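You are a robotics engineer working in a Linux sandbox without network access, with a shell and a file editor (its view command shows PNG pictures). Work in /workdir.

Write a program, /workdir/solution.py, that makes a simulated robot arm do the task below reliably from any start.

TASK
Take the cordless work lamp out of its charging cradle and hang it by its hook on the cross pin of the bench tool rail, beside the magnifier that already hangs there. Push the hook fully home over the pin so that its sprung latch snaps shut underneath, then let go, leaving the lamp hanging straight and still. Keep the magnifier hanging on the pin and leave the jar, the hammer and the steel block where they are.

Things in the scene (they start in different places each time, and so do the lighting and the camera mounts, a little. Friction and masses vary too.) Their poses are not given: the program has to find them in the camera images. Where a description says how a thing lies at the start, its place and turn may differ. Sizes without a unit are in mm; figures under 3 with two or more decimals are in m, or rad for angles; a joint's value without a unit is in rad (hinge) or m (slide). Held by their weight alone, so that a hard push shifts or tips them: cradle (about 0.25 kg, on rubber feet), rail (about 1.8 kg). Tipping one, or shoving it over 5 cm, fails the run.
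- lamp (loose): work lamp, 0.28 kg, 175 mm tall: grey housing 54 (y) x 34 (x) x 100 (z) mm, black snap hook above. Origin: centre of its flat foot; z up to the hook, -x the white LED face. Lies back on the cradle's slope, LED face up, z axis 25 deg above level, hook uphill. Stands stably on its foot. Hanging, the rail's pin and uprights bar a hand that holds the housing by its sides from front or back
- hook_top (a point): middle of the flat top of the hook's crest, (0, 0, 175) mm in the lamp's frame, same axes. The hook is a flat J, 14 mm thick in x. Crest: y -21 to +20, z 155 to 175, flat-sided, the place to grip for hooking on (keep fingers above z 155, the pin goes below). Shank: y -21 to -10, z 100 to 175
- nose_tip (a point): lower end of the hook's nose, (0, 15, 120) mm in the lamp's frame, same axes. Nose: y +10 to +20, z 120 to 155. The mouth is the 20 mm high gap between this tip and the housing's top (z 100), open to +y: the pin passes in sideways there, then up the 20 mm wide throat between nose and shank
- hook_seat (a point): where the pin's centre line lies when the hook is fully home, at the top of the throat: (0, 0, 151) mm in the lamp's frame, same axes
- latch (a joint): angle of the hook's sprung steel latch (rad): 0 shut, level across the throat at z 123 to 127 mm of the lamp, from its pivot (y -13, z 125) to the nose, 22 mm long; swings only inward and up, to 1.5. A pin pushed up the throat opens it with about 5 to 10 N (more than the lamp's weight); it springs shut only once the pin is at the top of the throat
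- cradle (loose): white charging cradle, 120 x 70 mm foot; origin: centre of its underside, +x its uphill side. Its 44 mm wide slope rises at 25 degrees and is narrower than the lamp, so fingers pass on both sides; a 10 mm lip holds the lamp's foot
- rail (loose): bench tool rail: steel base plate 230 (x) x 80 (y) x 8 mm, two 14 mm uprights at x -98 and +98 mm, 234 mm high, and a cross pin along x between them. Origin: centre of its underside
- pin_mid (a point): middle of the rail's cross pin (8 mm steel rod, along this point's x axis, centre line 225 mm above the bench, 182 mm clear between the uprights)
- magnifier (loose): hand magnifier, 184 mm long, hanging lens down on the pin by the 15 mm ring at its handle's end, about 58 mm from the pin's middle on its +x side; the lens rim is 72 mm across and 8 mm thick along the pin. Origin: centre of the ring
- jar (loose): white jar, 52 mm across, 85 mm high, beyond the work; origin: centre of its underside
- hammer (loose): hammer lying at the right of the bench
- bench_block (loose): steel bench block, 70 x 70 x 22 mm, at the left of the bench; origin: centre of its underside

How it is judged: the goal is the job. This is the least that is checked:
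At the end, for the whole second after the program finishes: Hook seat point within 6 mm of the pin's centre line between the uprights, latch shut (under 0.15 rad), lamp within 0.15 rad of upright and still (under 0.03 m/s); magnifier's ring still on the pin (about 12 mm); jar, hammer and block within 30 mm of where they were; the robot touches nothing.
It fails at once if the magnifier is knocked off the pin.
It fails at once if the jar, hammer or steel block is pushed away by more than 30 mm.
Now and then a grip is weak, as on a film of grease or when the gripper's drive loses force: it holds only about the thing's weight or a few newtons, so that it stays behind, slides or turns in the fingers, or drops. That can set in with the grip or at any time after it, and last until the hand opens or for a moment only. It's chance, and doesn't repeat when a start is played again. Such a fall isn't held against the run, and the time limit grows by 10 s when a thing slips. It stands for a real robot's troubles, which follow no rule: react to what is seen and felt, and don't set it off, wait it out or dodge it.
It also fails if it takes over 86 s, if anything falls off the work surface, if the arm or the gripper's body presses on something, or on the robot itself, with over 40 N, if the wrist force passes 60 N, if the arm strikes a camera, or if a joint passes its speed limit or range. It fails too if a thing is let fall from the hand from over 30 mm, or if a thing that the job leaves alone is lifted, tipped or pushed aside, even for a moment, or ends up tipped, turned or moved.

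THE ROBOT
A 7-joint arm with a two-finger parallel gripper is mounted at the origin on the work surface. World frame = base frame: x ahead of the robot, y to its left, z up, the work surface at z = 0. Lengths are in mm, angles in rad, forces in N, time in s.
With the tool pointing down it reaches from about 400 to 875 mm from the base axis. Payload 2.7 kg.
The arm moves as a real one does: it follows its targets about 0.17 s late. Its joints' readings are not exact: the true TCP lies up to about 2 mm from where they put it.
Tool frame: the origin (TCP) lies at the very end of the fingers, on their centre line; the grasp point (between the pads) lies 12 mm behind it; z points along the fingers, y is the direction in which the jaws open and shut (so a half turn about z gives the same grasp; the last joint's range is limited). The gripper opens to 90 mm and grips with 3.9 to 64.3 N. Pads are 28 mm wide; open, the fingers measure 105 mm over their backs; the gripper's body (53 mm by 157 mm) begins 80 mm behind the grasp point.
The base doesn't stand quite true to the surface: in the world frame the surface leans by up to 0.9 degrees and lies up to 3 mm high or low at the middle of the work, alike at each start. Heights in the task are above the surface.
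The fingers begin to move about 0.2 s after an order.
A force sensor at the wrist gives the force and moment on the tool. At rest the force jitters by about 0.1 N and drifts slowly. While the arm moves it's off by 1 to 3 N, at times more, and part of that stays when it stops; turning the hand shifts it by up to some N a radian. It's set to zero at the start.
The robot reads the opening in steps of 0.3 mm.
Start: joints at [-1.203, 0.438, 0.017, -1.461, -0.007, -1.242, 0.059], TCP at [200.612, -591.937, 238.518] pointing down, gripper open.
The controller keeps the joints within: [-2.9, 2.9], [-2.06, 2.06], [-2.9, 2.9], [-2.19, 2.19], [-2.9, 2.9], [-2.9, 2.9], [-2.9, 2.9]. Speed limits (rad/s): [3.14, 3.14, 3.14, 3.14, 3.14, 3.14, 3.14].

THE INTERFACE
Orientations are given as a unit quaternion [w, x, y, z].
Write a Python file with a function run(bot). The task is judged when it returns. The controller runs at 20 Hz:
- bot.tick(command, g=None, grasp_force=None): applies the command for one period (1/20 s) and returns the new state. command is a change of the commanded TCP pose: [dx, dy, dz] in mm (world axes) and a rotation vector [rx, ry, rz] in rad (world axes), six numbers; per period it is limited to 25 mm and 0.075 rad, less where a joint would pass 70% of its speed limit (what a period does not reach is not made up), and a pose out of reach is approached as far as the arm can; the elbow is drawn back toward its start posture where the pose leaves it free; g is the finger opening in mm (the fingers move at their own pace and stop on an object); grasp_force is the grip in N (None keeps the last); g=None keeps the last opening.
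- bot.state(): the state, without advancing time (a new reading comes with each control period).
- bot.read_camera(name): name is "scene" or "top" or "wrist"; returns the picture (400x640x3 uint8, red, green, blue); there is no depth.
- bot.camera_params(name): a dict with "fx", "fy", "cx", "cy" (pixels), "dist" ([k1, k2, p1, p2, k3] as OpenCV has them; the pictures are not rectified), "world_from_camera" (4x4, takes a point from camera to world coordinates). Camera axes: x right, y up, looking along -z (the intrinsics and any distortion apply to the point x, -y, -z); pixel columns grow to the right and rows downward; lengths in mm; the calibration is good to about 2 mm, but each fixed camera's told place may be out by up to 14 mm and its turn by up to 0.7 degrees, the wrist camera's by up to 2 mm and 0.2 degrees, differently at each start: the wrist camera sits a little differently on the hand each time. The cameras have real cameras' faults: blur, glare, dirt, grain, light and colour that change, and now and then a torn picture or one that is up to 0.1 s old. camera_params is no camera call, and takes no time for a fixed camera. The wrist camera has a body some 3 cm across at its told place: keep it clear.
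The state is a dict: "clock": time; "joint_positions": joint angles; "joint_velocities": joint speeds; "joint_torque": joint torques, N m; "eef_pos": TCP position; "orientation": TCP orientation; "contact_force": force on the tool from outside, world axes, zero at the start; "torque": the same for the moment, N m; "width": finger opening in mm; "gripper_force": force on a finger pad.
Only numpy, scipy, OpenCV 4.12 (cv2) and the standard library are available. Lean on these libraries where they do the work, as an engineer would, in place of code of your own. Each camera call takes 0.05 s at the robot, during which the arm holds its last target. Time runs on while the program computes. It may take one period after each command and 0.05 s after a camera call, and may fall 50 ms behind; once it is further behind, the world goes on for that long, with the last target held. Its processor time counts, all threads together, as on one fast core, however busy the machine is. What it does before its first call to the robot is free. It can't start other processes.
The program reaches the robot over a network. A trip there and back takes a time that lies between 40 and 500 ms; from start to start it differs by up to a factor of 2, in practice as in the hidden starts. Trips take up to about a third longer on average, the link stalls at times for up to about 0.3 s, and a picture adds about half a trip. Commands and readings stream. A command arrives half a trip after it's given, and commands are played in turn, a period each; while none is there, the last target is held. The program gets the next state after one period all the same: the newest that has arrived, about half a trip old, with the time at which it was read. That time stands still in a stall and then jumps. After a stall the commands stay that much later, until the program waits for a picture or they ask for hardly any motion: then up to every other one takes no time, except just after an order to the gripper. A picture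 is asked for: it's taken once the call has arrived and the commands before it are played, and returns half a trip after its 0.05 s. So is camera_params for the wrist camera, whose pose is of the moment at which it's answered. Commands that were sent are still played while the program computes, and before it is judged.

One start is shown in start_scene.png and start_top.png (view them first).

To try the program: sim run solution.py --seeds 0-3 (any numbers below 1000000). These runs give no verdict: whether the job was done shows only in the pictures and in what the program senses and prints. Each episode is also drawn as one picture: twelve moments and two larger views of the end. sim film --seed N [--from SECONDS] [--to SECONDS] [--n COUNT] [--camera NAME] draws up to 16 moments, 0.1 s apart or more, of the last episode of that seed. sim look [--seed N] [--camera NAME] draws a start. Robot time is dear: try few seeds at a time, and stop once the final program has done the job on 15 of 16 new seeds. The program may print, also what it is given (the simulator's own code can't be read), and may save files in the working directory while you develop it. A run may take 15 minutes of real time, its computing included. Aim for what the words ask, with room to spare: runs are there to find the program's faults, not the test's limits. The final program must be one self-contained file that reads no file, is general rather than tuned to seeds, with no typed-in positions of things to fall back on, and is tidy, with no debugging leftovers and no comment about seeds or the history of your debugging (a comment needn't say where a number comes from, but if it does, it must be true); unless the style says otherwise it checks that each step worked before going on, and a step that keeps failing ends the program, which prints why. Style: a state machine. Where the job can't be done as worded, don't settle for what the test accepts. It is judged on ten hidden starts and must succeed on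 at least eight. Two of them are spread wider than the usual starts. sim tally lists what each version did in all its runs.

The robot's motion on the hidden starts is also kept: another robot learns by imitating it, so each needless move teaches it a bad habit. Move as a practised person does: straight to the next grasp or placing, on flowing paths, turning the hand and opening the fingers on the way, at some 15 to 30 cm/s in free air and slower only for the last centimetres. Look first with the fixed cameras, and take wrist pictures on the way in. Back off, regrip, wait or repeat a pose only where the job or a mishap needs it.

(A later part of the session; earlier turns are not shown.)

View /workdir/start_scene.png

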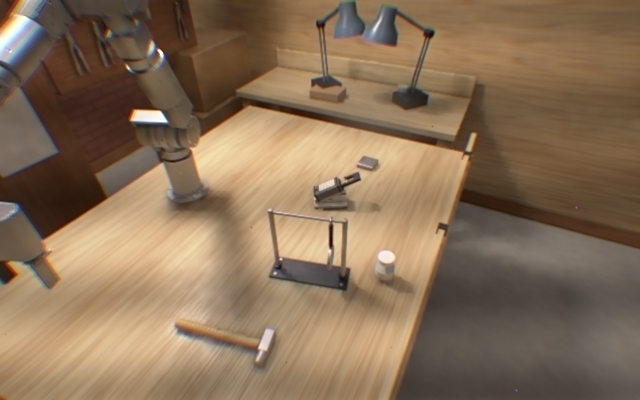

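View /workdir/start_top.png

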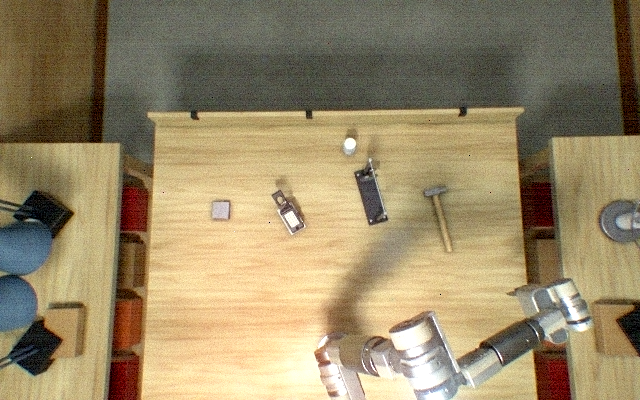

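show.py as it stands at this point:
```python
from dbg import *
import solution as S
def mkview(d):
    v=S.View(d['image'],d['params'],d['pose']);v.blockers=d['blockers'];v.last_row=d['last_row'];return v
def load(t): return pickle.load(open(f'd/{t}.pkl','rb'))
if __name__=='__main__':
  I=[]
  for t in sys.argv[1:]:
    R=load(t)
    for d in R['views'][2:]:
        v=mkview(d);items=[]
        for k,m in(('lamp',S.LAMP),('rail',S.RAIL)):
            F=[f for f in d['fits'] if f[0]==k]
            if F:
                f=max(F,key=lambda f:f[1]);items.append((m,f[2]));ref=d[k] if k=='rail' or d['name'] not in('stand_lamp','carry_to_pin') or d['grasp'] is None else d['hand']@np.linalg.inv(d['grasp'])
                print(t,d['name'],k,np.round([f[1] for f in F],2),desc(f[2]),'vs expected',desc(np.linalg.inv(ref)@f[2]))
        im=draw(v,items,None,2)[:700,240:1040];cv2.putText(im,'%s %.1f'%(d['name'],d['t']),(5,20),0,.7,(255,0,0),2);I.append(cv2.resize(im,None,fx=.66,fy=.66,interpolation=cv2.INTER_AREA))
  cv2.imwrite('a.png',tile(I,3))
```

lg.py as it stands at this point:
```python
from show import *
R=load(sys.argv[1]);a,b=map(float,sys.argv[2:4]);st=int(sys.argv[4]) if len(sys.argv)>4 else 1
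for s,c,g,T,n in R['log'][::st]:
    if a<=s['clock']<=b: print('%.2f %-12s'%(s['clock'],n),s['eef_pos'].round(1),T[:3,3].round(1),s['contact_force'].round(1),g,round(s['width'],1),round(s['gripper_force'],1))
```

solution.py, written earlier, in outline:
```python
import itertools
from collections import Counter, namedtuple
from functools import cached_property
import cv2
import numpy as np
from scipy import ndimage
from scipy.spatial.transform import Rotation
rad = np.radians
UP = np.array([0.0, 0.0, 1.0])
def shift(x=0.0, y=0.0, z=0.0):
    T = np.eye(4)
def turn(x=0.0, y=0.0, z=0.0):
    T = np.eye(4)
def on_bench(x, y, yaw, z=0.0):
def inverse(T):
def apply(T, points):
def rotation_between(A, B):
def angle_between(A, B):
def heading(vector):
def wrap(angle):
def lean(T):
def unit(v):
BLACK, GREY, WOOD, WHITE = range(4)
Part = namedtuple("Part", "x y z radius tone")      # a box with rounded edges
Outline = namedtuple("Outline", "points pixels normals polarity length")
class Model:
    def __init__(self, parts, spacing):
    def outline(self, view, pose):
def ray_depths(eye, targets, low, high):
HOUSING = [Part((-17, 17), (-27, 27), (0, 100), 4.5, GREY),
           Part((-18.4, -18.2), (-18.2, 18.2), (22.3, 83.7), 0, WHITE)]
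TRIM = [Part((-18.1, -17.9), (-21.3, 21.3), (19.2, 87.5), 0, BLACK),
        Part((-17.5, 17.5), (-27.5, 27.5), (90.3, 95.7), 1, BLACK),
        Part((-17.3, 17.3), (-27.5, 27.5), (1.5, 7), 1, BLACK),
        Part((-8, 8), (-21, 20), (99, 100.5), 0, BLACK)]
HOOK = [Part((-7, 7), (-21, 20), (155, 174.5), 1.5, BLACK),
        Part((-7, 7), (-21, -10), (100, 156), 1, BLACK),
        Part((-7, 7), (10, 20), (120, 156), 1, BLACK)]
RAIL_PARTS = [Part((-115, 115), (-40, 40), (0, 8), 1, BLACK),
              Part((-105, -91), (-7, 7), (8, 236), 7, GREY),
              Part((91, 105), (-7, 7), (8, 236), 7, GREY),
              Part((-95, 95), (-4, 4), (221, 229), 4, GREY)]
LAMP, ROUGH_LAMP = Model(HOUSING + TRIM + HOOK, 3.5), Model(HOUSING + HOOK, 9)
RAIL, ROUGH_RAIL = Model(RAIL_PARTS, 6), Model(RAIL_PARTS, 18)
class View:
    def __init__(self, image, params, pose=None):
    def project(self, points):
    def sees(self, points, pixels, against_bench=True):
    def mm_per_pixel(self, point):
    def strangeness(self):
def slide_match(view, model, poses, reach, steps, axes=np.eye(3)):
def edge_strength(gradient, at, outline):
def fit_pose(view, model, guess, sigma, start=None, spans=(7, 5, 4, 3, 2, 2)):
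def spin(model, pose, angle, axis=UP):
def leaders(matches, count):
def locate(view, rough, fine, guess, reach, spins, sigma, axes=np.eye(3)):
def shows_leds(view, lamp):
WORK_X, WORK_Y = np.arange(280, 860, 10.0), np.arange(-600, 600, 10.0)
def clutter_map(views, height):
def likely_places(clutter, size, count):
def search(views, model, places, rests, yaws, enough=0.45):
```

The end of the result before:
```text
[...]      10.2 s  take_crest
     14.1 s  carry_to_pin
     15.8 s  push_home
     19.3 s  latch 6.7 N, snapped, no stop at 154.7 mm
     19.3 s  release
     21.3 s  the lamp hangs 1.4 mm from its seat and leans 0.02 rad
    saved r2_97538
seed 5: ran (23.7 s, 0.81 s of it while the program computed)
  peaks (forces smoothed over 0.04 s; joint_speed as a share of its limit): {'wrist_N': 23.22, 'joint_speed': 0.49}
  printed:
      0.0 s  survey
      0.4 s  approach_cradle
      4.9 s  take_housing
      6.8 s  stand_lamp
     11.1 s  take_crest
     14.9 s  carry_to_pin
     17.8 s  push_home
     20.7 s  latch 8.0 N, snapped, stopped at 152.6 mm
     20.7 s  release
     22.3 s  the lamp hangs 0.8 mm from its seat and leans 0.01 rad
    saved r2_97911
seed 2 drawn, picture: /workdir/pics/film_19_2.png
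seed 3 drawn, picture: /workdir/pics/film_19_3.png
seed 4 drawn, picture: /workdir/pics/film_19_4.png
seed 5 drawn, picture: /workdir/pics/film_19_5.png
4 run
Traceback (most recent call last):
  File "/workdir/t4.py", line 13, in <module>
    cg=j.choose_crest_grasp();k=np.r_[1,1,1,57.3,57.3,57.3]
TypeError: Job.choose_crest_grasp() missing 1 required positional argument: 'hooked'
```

```bash
cd /workdir; python3 show.py r2_93314 r2_95274 r2_97538 r2_97911; python3 lg.py r2_97538 17.3 20.2 2; cat > pl.py <<'E'
from show import *
# path plots: top view and side view, coloured by state
I=[]
for t in sys.argv[1:]:
    R=load(t);im=np.full((400,1500,3),255,'u1');names=[]
    P=np.array([l[0]['eef_pos'] for l in R['log']]);T=np.array([l[0]['clock'] for l in R['log']])
    sp=np.r_[0,np.linalg.norm(np.diff(P,axis=0),axis=1)/np.maximum(np.diff(T),.04)]
    for i,l in enumerate(R['log'][1:],1):
        if l[4] not in names:names.append(l[4])
        c=[(200,0,0),(0,150,0),(0,0,220),(200,0,200),(0,150,200),(100,100,100),(0,0,0)][names.index(l[4])%7]
        a,b=P[i-1],P[i]
        cv2.line(im,(int(300-a[1]*.6),int(470-a[0]*.6)),(int(300-b[1]*.6),int(470-b[0]*.6)),c,1)
        cv2.line(im,(int(850-a[1]*.6),int(390-a[2]*1.1)),(int(850-b[1]*.6),int(390-b[2]*1.1)),c,1)
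        cv2.line(im,(int(1100+T[i-1]*16),int(390-sp[i-1])),(int(1100+T[i]*16),int(390-sp[i])),c,1)
    I.append(im)
cv2.imwrite('b.png',np.vstack(I))
E
python3 pl.py r2_93314 r2_95274 r2_97538 r2_97911
```

View /workdir/a.png

View /workdir/b.png

```text
r2_93314 approach_cradle lamp [0.83 0.83 0.83] [ 493.3 -243.9   35.2  -14.2   64.5    2.2] vs expected [ 0.7 -0.4 -2.7  0.3 -0.5  1.5]
r2_93314 stand_lamp lamp [0.68 0.62 0.5 ] [568.3 109.5  32.7 -46.7   0.2   0.1] vs expected [-3.5  0.4  1.   0.1  0.3 -0. ]
r2_93314 take_crest lamp [0.72 0.72 0.72] [569.3 106.8  -0.3 -47.3   0.3   0.8] vs expected [ 0.5 -1.3  0.3 -0.7  0.3  0.8]
r2_93314 carry_to_pin lamp [0.63 0.59 0.56 0.52 0.47] [537.5 278.5 118.5 -16.4  -0.3   0.2] vs expected [-0.3 -0.7  0.3  0.  -0.1  0.1]
r2_93314 carry_to_pin rail [0.77 0.77 0.77] [566.  323.6   1.4 -17.9  -0.1   0.6] vs expected [ 14.  -14.    1.4  -1.2  -0.1   0.6]
r2_93314 release lamp [0.63 0.53 0.77 0.75] [567.5 323.5  75.3 -18.4  -0.3   1.2] vs expected [ 0.6  2.6 -0.5 -0.6 -0.1  0.9]
r2_95274 approach_cradle lamp [0.84 0.84 0.84] [369.  215.3  39.7  32.   64.3   0.5] vs expected [ 1.3  5.6  9.1  0.9 -0.6 -1.3]
r2_95274 stand_lamp lamp [0.58 0.66 0.71] [530.4 -17.5  32.6 -72.6   0.3   0.3] vs expected [-3.3  0.9 -0.2  0.8  0.4  0.1]
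r2_95274 take_crest lamp [0.57 0.71 0.56] [530.5 -19.   -2.2 -73.4   0.7   0.7] vs expected [ 0.  -0.3  0.5 -0.7  0.7  0.7]
r2_95274 carry_to_pin lamp [0.58 0.58 0.54 0.51 0.5 ] [ 446.1 -160.9  112.2  166.6    0.1   -0. ] vs expected [-1.5  0.1 -2.9  0.   0.2 -0.1]
r2_95274 carry_to_pin rail [0.68 0.65 0.68] [ 430.6 -210.6   -1.6  -13.2   -0.1    0.6] vs expected [-2.5 13.  -1.6  0.1 -0.1  0.6]
r2_95274 release lamp [0.59 0.75 0.69 0.56] [ 432.1 -217.4   71.4  166.8    0.7    0.7] vs expected [-2.3  3.4 -0.2 -0.   0.6  0.6]
r2_97538 approach_cradle lamp [0.81 0.81 0.81] [ 541.3 -114.2   36.1   -0.4   63.8    2.3] vs expected [ 7.5 -6.6 14.1  2.  -1.1 -1.8]
r2_97538 stand_lamp lamp [0.65 0.51 0.59] [513.8 119.3  30.7 -42.8   1.4  -0.5] vs expected [-1.4  1.1 -1.8  0.1  0.3  0.1]
r2_97538 take_crest lamp [0.71 0.71 0.71] [511.4 106.8  -1.3 -40.3   0.2   0.5] vs expected [ 1.5 -7.5 -0.   1.9  0.2  0.5]
r2_97538 carry_to_pin lamp [0.56 0.56 0.6  0.62 0.63] [460.3 243.6 104.8 -12.2   0.1  -0.9] vs expected [ -2.   -2.2 -11.9  -0.    0.4   0.2]
r2_97538 carry_to_pin rail [0.82 0.82 0.83] [487.7 314.5   0.3 -12.8   0.    0.6] vs expected [10.8  0.9  0.3  0.5  0.   0.6]
r2_97538 release lamp [0.62 0.68 0.65 0.57] [490.2 313.1  73.7 -12.3  -0.1   1.1] vs expected [-0.8  9.9  3.3 -0.5  0.1  2.1]
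r2_97911 approach_cradle lamp [0.86 0.86 0.86] [410.5 131.6  36.6  -5.3  64.5   1.3] vs expected [ 2.7  3.9  4.7 -0.1 -0.5  1.6]
r2_97911 stand_lamp lamp [0.54 0.58 0.69] [566.   -2.5  32.7 -80.8   0.4   0.3] vs expected [-3.4  0.4 -1.  -0.7  0.4  0. ]
r2_97911 take_crest lamp [0.6  0.71 0.6 ] [569.   -1.   -2.2 -80.9   0.8   0.6] vs expected [-2.4  3.   0.1 -0.1  0.8  0.6]
r2_97911 carry_to_pin lamp [0.66 0.59 0.54 0.53 0.48] [555.5 -64.5 116.6 160.   -0.2   0.1] vs expected [ 0.  -1.1  0.4 -0.  -0.2  0.1]
r2_97911 carry_to_pin rail [0.79 0.79 0.79] [ 537.1 -125.6   -1.8  -18.     0.     0.7] vs expected [ 4.5  3.6 -1.8  2.   0.   0.7]
r2_97911 release lamp [0.7  0.66 0.64 0.73] [ 539.  -128.9   71.5  161.5    0.5   -0.2] vs expected [-2.4 -0.3  1.1 -0.5  0.5 -0.3]
17.31 push_home    [487.6 303.5 284.9] [487.2 308.6 271.6] [ 5.   1.6 -6.1] 0.0 13.9 39.6
17.43 push_home    [489.2 307.5 281.7] [487.2 308.5 267.1] [ 6.8  2.2 -3.2] 0.0 13.9 39.7
17.52 push_home    [489.8 308.2 278. ] [487.2 308.5 262.6] [ 5.7  3.8 -3.1] 0.0 13.9 39.7
17.62 push_home    [489.6 305.7 272.7] [487.2 308.6 258.6] [ 6.3  1.4 -3.5] 0.0 13.9 39.7
17.73 push_home    [489.3 304.4 267.4] [487.3 309.  255.4] [ 7.   2.8 -3.5] 0.0 13.9 39.7
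17.82 push_home    [489.4 304.1 263.7] [487.4 309.5 252.5] [5.4 1.7 3.1] 0.0 13.9 39.7
17.93 push_home    [489.8 303.8 260.1] [487.5 309.9 250.4] [5.9 2.  2.6] 0.0 13.9 39.7
18.02 push_home    [489.7 303.4 256.7] [487.5 310.  249.1] [6.3 0.8 2.3] 0.0 13.9 39.7
18.12 push_home    [489.4 303.4 253.3] [487.5 310.  247.9] [6.6 0.1 2.1] 0.0 13.9 39.7
18.23 push_home    [489.3 303.5 251.2] [487.5 310.1 246.7] [ 6.1 -0.8  1.1] 0.0 13.9 39.7
18.32 push_home    [489.2 303.7 249.8] [487.6 310.1 245.5] [ 5.6 -1.2  0.8] 0.0 13.9 39.7
18.43 push_home    [489.2 303.8 248.5] [487.6 310.2 244.3] [ 5.5 -1.6  0.5] 0.0 13.9 39.7
18.52 push_home    [489.1 304.  247.1] [487.6 310.3 243.1] [ 5.4 -1.9 -0.8] 0.0 13.9 39.7
18.62 push_home    [489.  304.5 245.7] [487.6 310.3 242.1] [ 5.7 -1.  -2.3] 0.0 13.9 39.7
18.73 push_home    [489.  305.6 244.3] [487.6 310.3 241.8] [ 6.6  2.2 -3.5] 0.0 13.9 39.7
18.82 push_home    [489.  306.9 243.7] [487.6 310.3 241.8] [ 6.3  2.5 -3.8] 0.0 13.9 39.7
18.92 push_home    [489.2 306.5 243.5] [487.6 310.3 241.8] [ 6.1  2.2 -3.4] 0.0 13.9 39.7
19.02 push_home    [489.4 305.9 243.4] [487.6 310.3 241.8] [ 6.4  2.6 -3.1] 0.0 13.9 39.7
19.12 push_home    [489.6 305.4 243.4] [487.6 310.3 241.8] [ 6.3  2.2 -3.5] 0.0 13.9 39.7
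19.22 push_home    [489.4 305.4 243.2] [487.6 310.3 241.8] [ 6.2  2.2 -3.3] 0.0 13.9 39.7
19.32 push_home    [489.3 305.2 243.1] [488.5 307.9 242.5] [ 6.3  2.  -3.2] 0.0 13.9 39.7
19.43 release      [489.3 305.1 243. ] [489.4 305.4 243.2] [ 6.   2.4 -3.4] 36.0 13.9 39.7
19.52 release      [489.3 304.8 242.6] [489.4 305.4 243.2] [ 6.2  2.3 -3.3] 36.0 13.9 39.7
19.62 release      [488.9 302.8 242.1] [489.4 305.4 243.2] [ 7.2  5.4 -2.3] 36.0 13.9 39.7
19.73 release      [488.8 300.7 242.5] [489.4 305.4 243.2] [ 5.2  1.5 -0.4] 36.0 17.2 0.0
19.82 release      [490.1 299.6 243.7] [489.4 305.4 243.3] [5.9 2.4 0.5] 36.0 27.7 0.0
19.93 release      [490.6 299.7 244.4] [489.4 305.4 244.7] [6.3 2.9 0.1] 36.0 34.9 0.0
20.02 release      [490.8 299.8 244.9] [489.4 305.4 249.6] [ 6.6  2.6 -0.2] 36.0 35.7 0.0
20.12 release      [490.9 299.8 245.7] [489.4 305.4 259.5] [ 6.1  2.7 -0.5] 36.0 36.0 0.0
```

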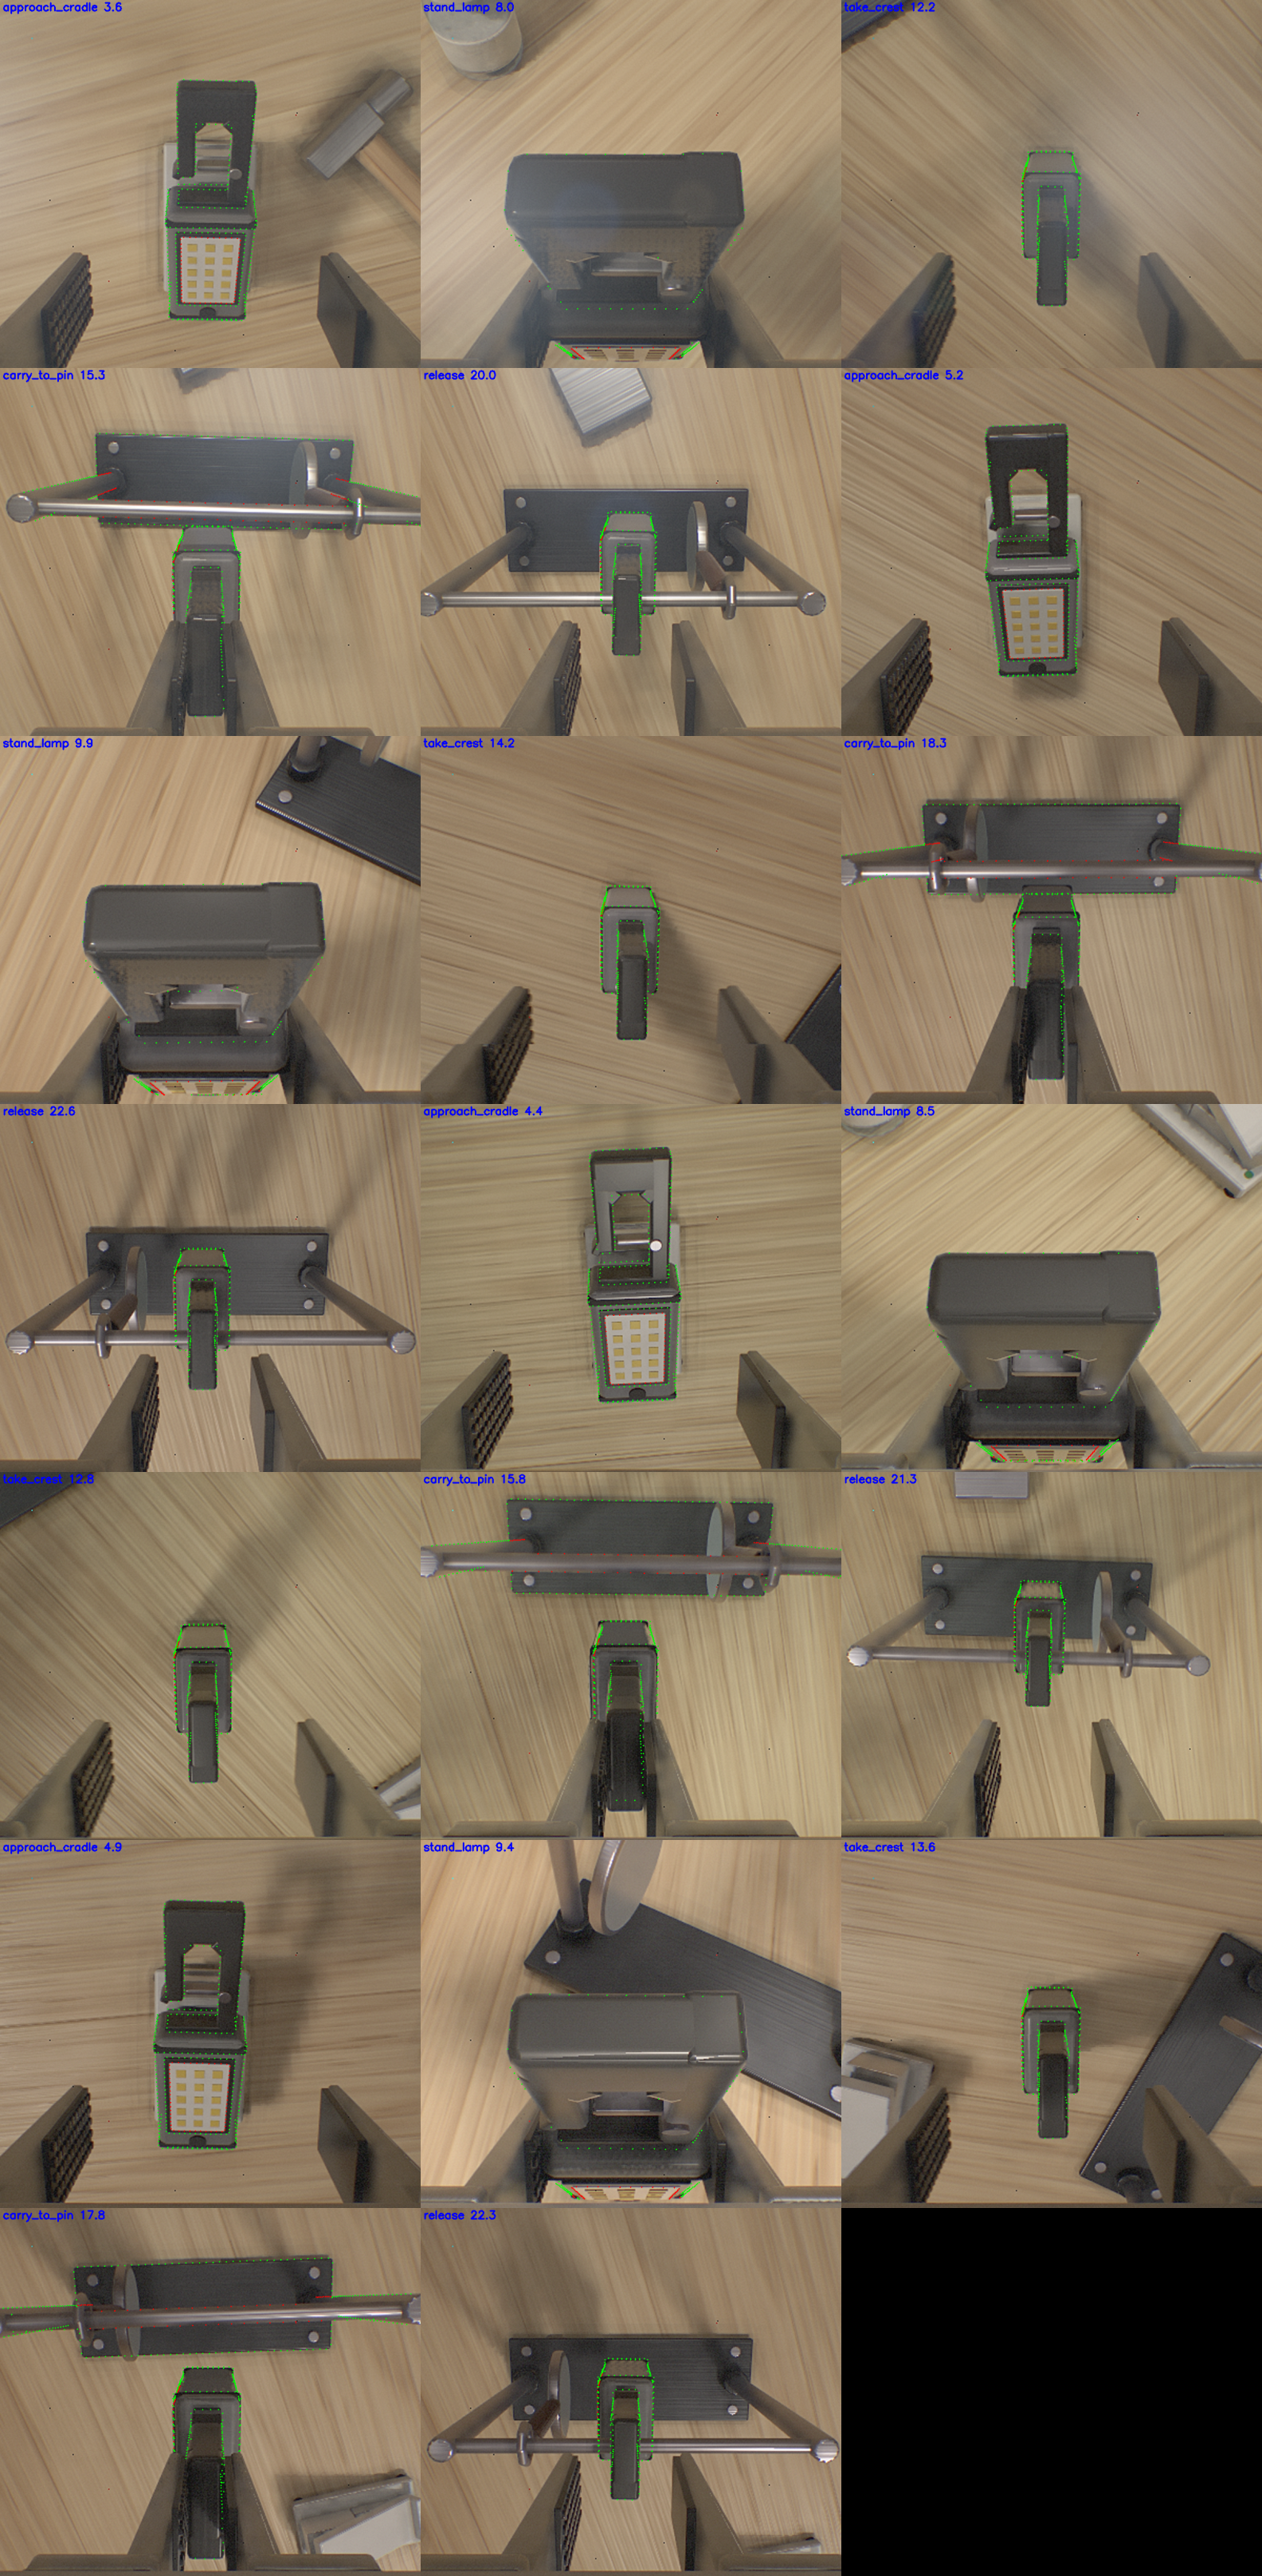

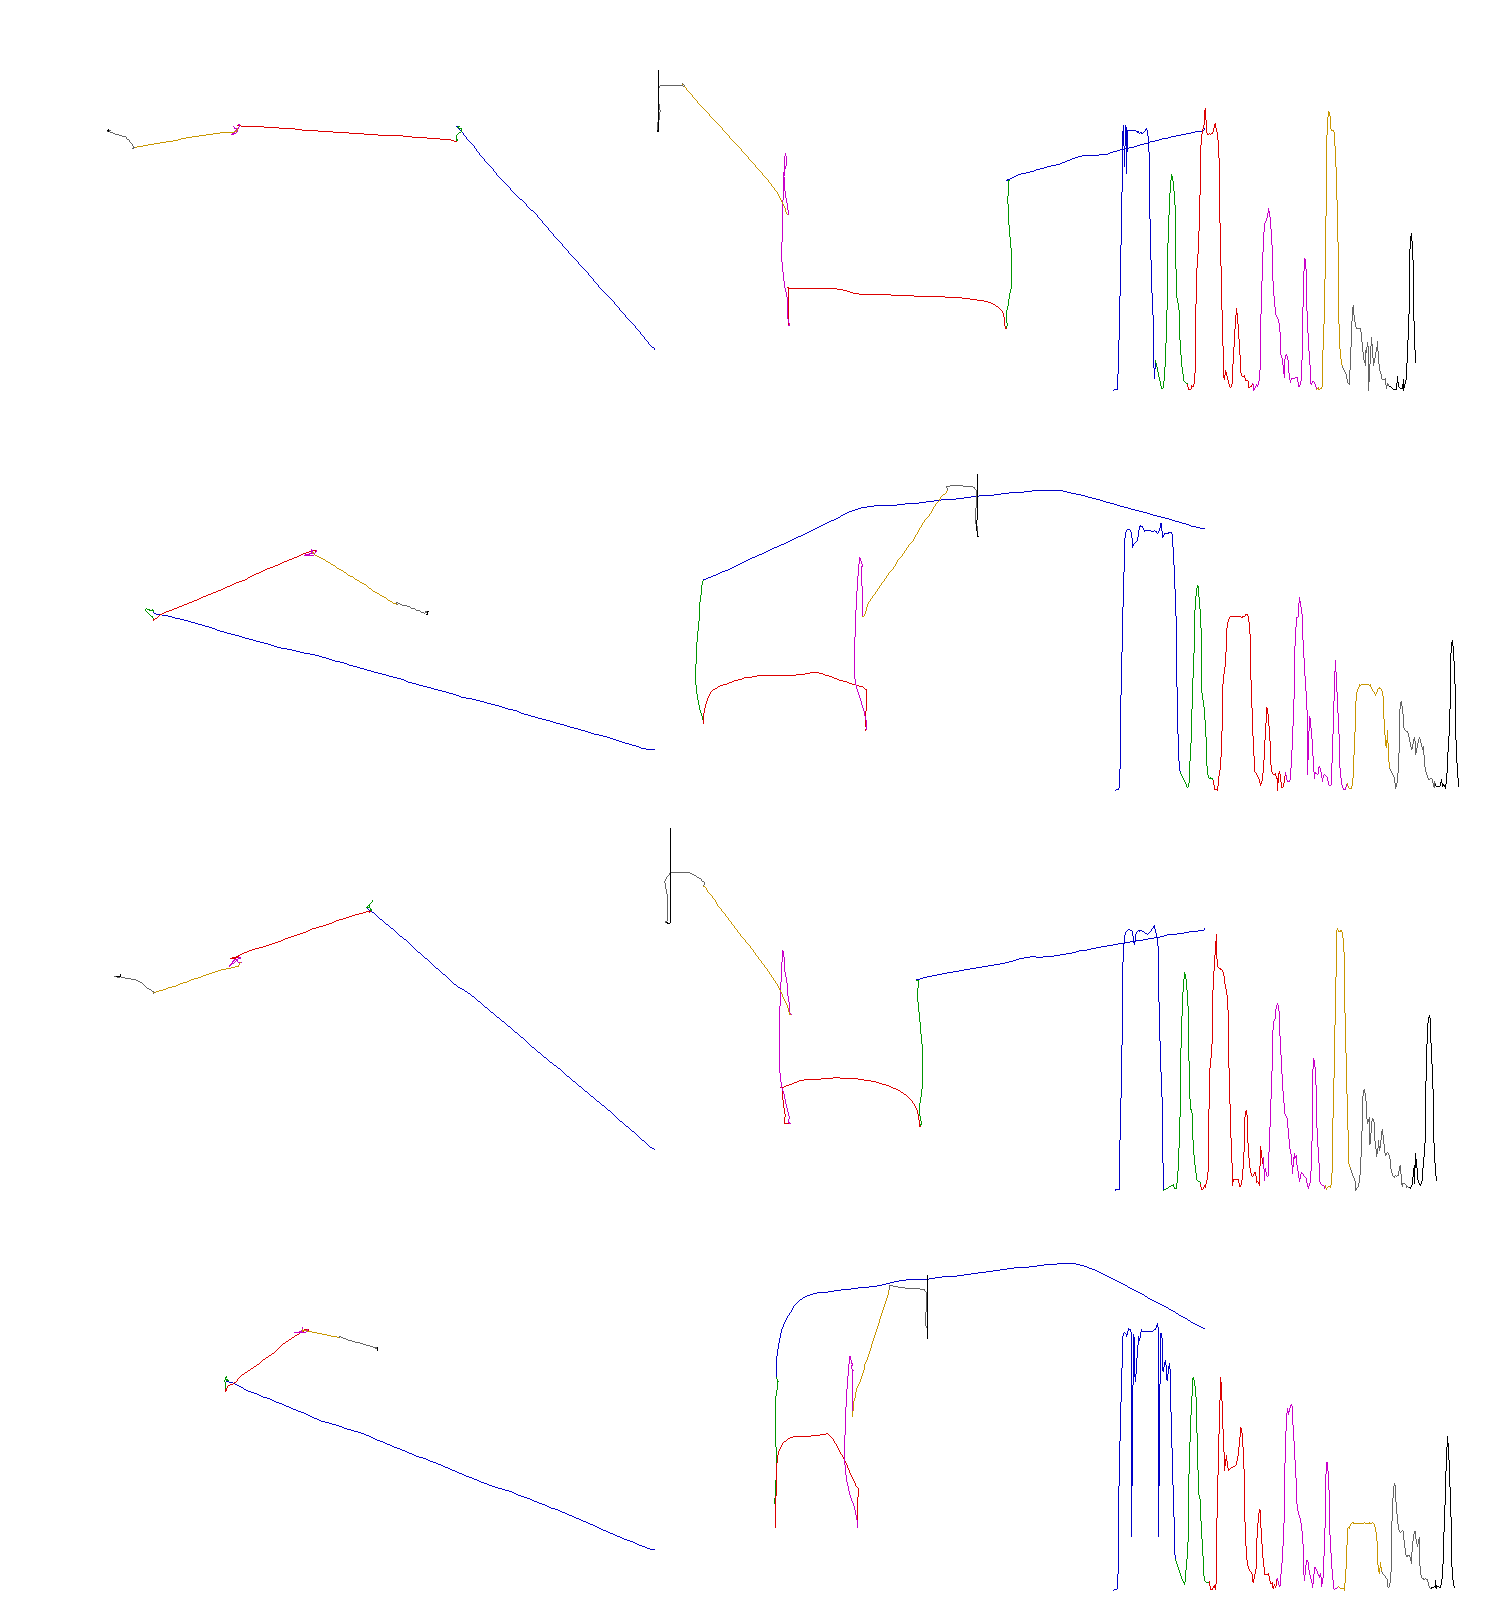

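```bash
cd /workdir; cat > t6.py <<'E'
from show import *
from solution import *
for t in sys.argv[1:]:
    R=load(t);L=R['log']
    V=np.array([l[0]['joint_velocities'] for l in L]);i=np.abs(V).max(1).argmax()
    print(t,np.abs(V).max(0),L[i][4],L[i][0]['clock'],L[i][0]['joint_positions'])
    for d in R['views'][2:]:
        k=max(i for i,l in enumerate(L) if l[0]['clock']<d['t']-.04 )
        print('  ',d['name'],'hand-target',d['hand'][:3,3]-L[k][3][:3,3],np.degrees(rotation_between(L[k][3],d['hand'])),'last tick',L[k][0]['eef_pos']-L[k][3][:3,3],'later',L[min(k+3,len(L)-1)][0]['eef_pos']-L[k][3][:3,3], round(d['t']-L[k][0]['clock'],2))
E
python3 t6.py r2_93314 r2_95274 r2_97538 r2_97911; python3 lg.py r2_97538 15.5 17.4 2; python3 - <<'E'
from show import *
I=[]
for t in 'r2_93314 r2_95274 r2_97538 r2_97911'.split():
    d=[d for d in load(t)['views'] if d['name']=='carry_to_pin'][0];v=mkview(d)
    I.append(draw(v,[(S.LAMP,d['fits'][0][2])],None,4.5,.55)[130*4+70:365*4+180,260*4+130:380*4+160])
cv2.imwrite('a.png',np.hstack(I))
E
```

View /workdir/a.png

```text
r2_93314 [1.422 0.904 0.824 0.854 0.704 1.039 1.818] stand_lamp 7.2333 [ 0.543  0.502 -0.297 -1.936 -0.392 -0.63   1.31 ]
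   approach_cradle hand-target [ 0.117 -0.68   1.102] [-0.155 -0.084  0.136] last tick [1.081 1.067 1.298] later [ 0.044 -0.543  0.931] 0.15
   stand_lamp hand-target [ 0.128 -0.653  1.718] [ 0.059 -0.105 -0.151] last tick [0.476 0.697 2.648] later [ 0.149 -0.854  1.209] 0.16
   take_crest hand-target [-0.639 -0.146  2.127] [ 0.027 -0.173  0.025] last tick [-1.805 -2.347  4.754] later [-0.221  0.139  0.995] 0.24
   carry_to_pin hand-target [-0.396  0.932  3.199] [ 0.101 -0.282  0.294] last tick [-1.315  2.413  3.408] later [ 0.264 -0.708  1.344] 0.14
   release hand-target [ 0.149 -0.912  0.788] [ 0.088 -0.017 -0.05 ] last tick [ 0.807 -1.111 -0.166] later [ 0.807 -1.111 -0.166] 0.28
r2_95274 [0.576 0.949 0.513 0.703 0.409 0.848 1.584] take_crest 12.9917 [ 0.462  0.331 -0.269 -1.855 -0.301 -0.964  0.906]
   approach_cradle hand-target [ 0.502 -1.884  1.404] [-0.158 -0.247  0.104] last tick [-1.549 -1.079  1.611] later [ 0.195 -0.756  0.955] 0.17
   stand_lamp hand-target [0.737 0.388 2.717] [-0.054 -0.2   -0.009] last tick [1.863 2.458 3.454] later [ 0.482 -0.405  2.633] 0.22
   take_crest hand-target [-0.54  -0.232  2.196] [-0.077 -0.196  0.087] last tick [-1.383 -0.554  4.092] later [-0.25  -0.32   1.212] 0.16
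   carry_to_pin hand-target [-0.444 -0.782  0.112] [-0.036  0.076 -0.123] last tick [-2.239 -2.144 -1.823] later [ 0.063 -0.609  0.917] 0.18
   release hand-target [-0.08  -0.354  0.566] [-0.082  0.066 -0.003] last tick [-0.106 -0.336  0.399] later [-0.106 -0.336  0.399] 0.17
r2_97538 [1.485 0.96  0.914 0.983 0.876 1.124 2.168] stand_lamp 7.8083 [ 0.624  0.456 -0.281 -1.976 -0.409 -0.678  1.287]
   approach_cradle hand-target [ 0.073 -0.571  0.964] [-0.054 -0.106  0.042] last tick [0.378 2.899 1.535] later [ 0.062 -0.464  0.912] 0.44
   stand_lamp hand-target [ 2.204 -5.295  2.372] [0.342 1.235 0.435] last tick [ 2.516 -3.233  3.242] later [ 1.949 -5.874  1.664] 0.17
   take_crest hand-target [ 1.514 -4.117  2.734] [-0.922  0.381  1.031] last tick [ 1.629 -4.338  5.429] later [ 1.539 -4.013  1.522] 0.18
   carry_to_pin hand-target [ 0.961 -3.381  1.747] [-1.073 -0.045  1.216] last tick [ 0.762 -3.63   0.826] later [ 1.744 -5.173  2.168] 0.17
   release hand-target [ 2.166 -6.377  1.271] [-1.274 -0.082  0.903] last tick [ 2.207 -6.339  0.476] later [ 2.207 -6.339  0.476] 0.23
r2_97911 [0.5   0.914 0.519 0.658 0.441 0.761 1.535] take_crest 12.1 [ 0.492  0.468 -0.219 -1.784 -0.431 -1.001  1.519]
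   approach_cradle hand-target [-1.995 -2.426 -0.028] [-0.342  0.021  0.145] last tick [-0.777  0.477  3.559] later [-0.638 -0.947  0.536] 0.22
   stand_lamp hand-target [0.874 0.715 3.735] [ 0.024 -0.253 -0.066] last tick [1.848 2.54  5.221] later [ 0.456 -0.264  2.98 ] 0.15
   take_crest hand-target [0.088 2.233 2.028] [ 0.079 -0.192  0.294] last tick [-0.716  1.255  4.382] later [-0.013 -1.225  0.959] 0.16
   carry_to_pin hand-target [0.818 0.074 1.167] [-0.036 -0.043 -0.034] last tick [-0.753 -0.014 -1.666] later [ 1.304 -0.528  2.031] 0.23
   release hand-target [-0.054 -0.392  0.56 ] [-0.088  0.073 -0.003] last tick [-0.104 -0.387  0.443] later [-0.104 -0.387  0.443] 0.17
15.55 carry_to_pin [462.4 242.4 275.7] [460.8 248.1 275.6] [ 6.4  1.7 -3.4] 0.0 13.9 39.6
15.66 carry_to_pin [461.5 244.5 276.5] [460.8 248.1 275.6] [ 6.3  1.8 -3.7] 0.0 13.9 39.6
15.98 push_home    [462.5 243.  277.8] [461.  248.5 275.8] [ 6.2  2.1 -3.7] 0.0 13.9 39.6
16.12 push_home    [462.8 242.7 278. ] [463.9 252.8 277.7] [ 6.2  2.4 -4.1] 0.0 13.9 39.6
16.22 push_home    [463.1 242.8 278.5] [469.6 260.9 281.3] [ 6.1  2.3 -4.1] 0.0 13.9 39.6
16.32 push_home    [464.4 245.1 280.9] [475.3 269.4 284.9] [ 5.7  1.4 -3.7] 0.0 13.9 39.6
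16.42 push_home    [468.2 250.9 283.2] [479.5 276.9 287.3] [ 5.8  2.5 -3.2] 0.0 13.9 39.6
16.52 push_home    [474.2 259.4 286. ] [481.4 283.1 287.8] [ 6.5  1.8 -3.5] 0.0 13.9 39.6
16.62 push_home    [479.9 265.9 288.1] [482.7 289.  287.8] [ 8.4  0.9 -3.3] 0.0 13.9 39.6
16.73 push_home    [483.2 272.  289. ] [484.1 294.8 287.8] [ 6.8  1.7 -4.3] 0.0 13.9 39.6
16.82 push_home    [484.3 279.  289.1] [485.4 300.7 287.8] [ 5.5  2.6 -2.4] 0.0 13.9 39.6
16.93 push_home    [485.2 283.6 289. ] [486.6 306.1 287.4] [ 5.8 -1.3 -2.4] 0.0 13.9 39.6
17.02 push_home    [486.6 289.7 289. ] [487.2 308.6 284.9] [ 7.2 -0.9 -2.8] 0.0 13.9 39.6
17.12 push_home    [488.  296.9 288.9] [487.2 308.8 280.6] [ 5.  -0.5 -3.3] 0.0 13.9 39.6
17.23 push_home    [488.2 301.3 287.3] [487.2 308.7 276.1] [ 6.7 -0.2 -4.2] 0.0 13.9 39.6
17.31 push_home    [487.6 303.5 284.9] [487.2 308.6 271.6] [ 5.   1.6 -6.1] 0.0 13.9 39.6
```

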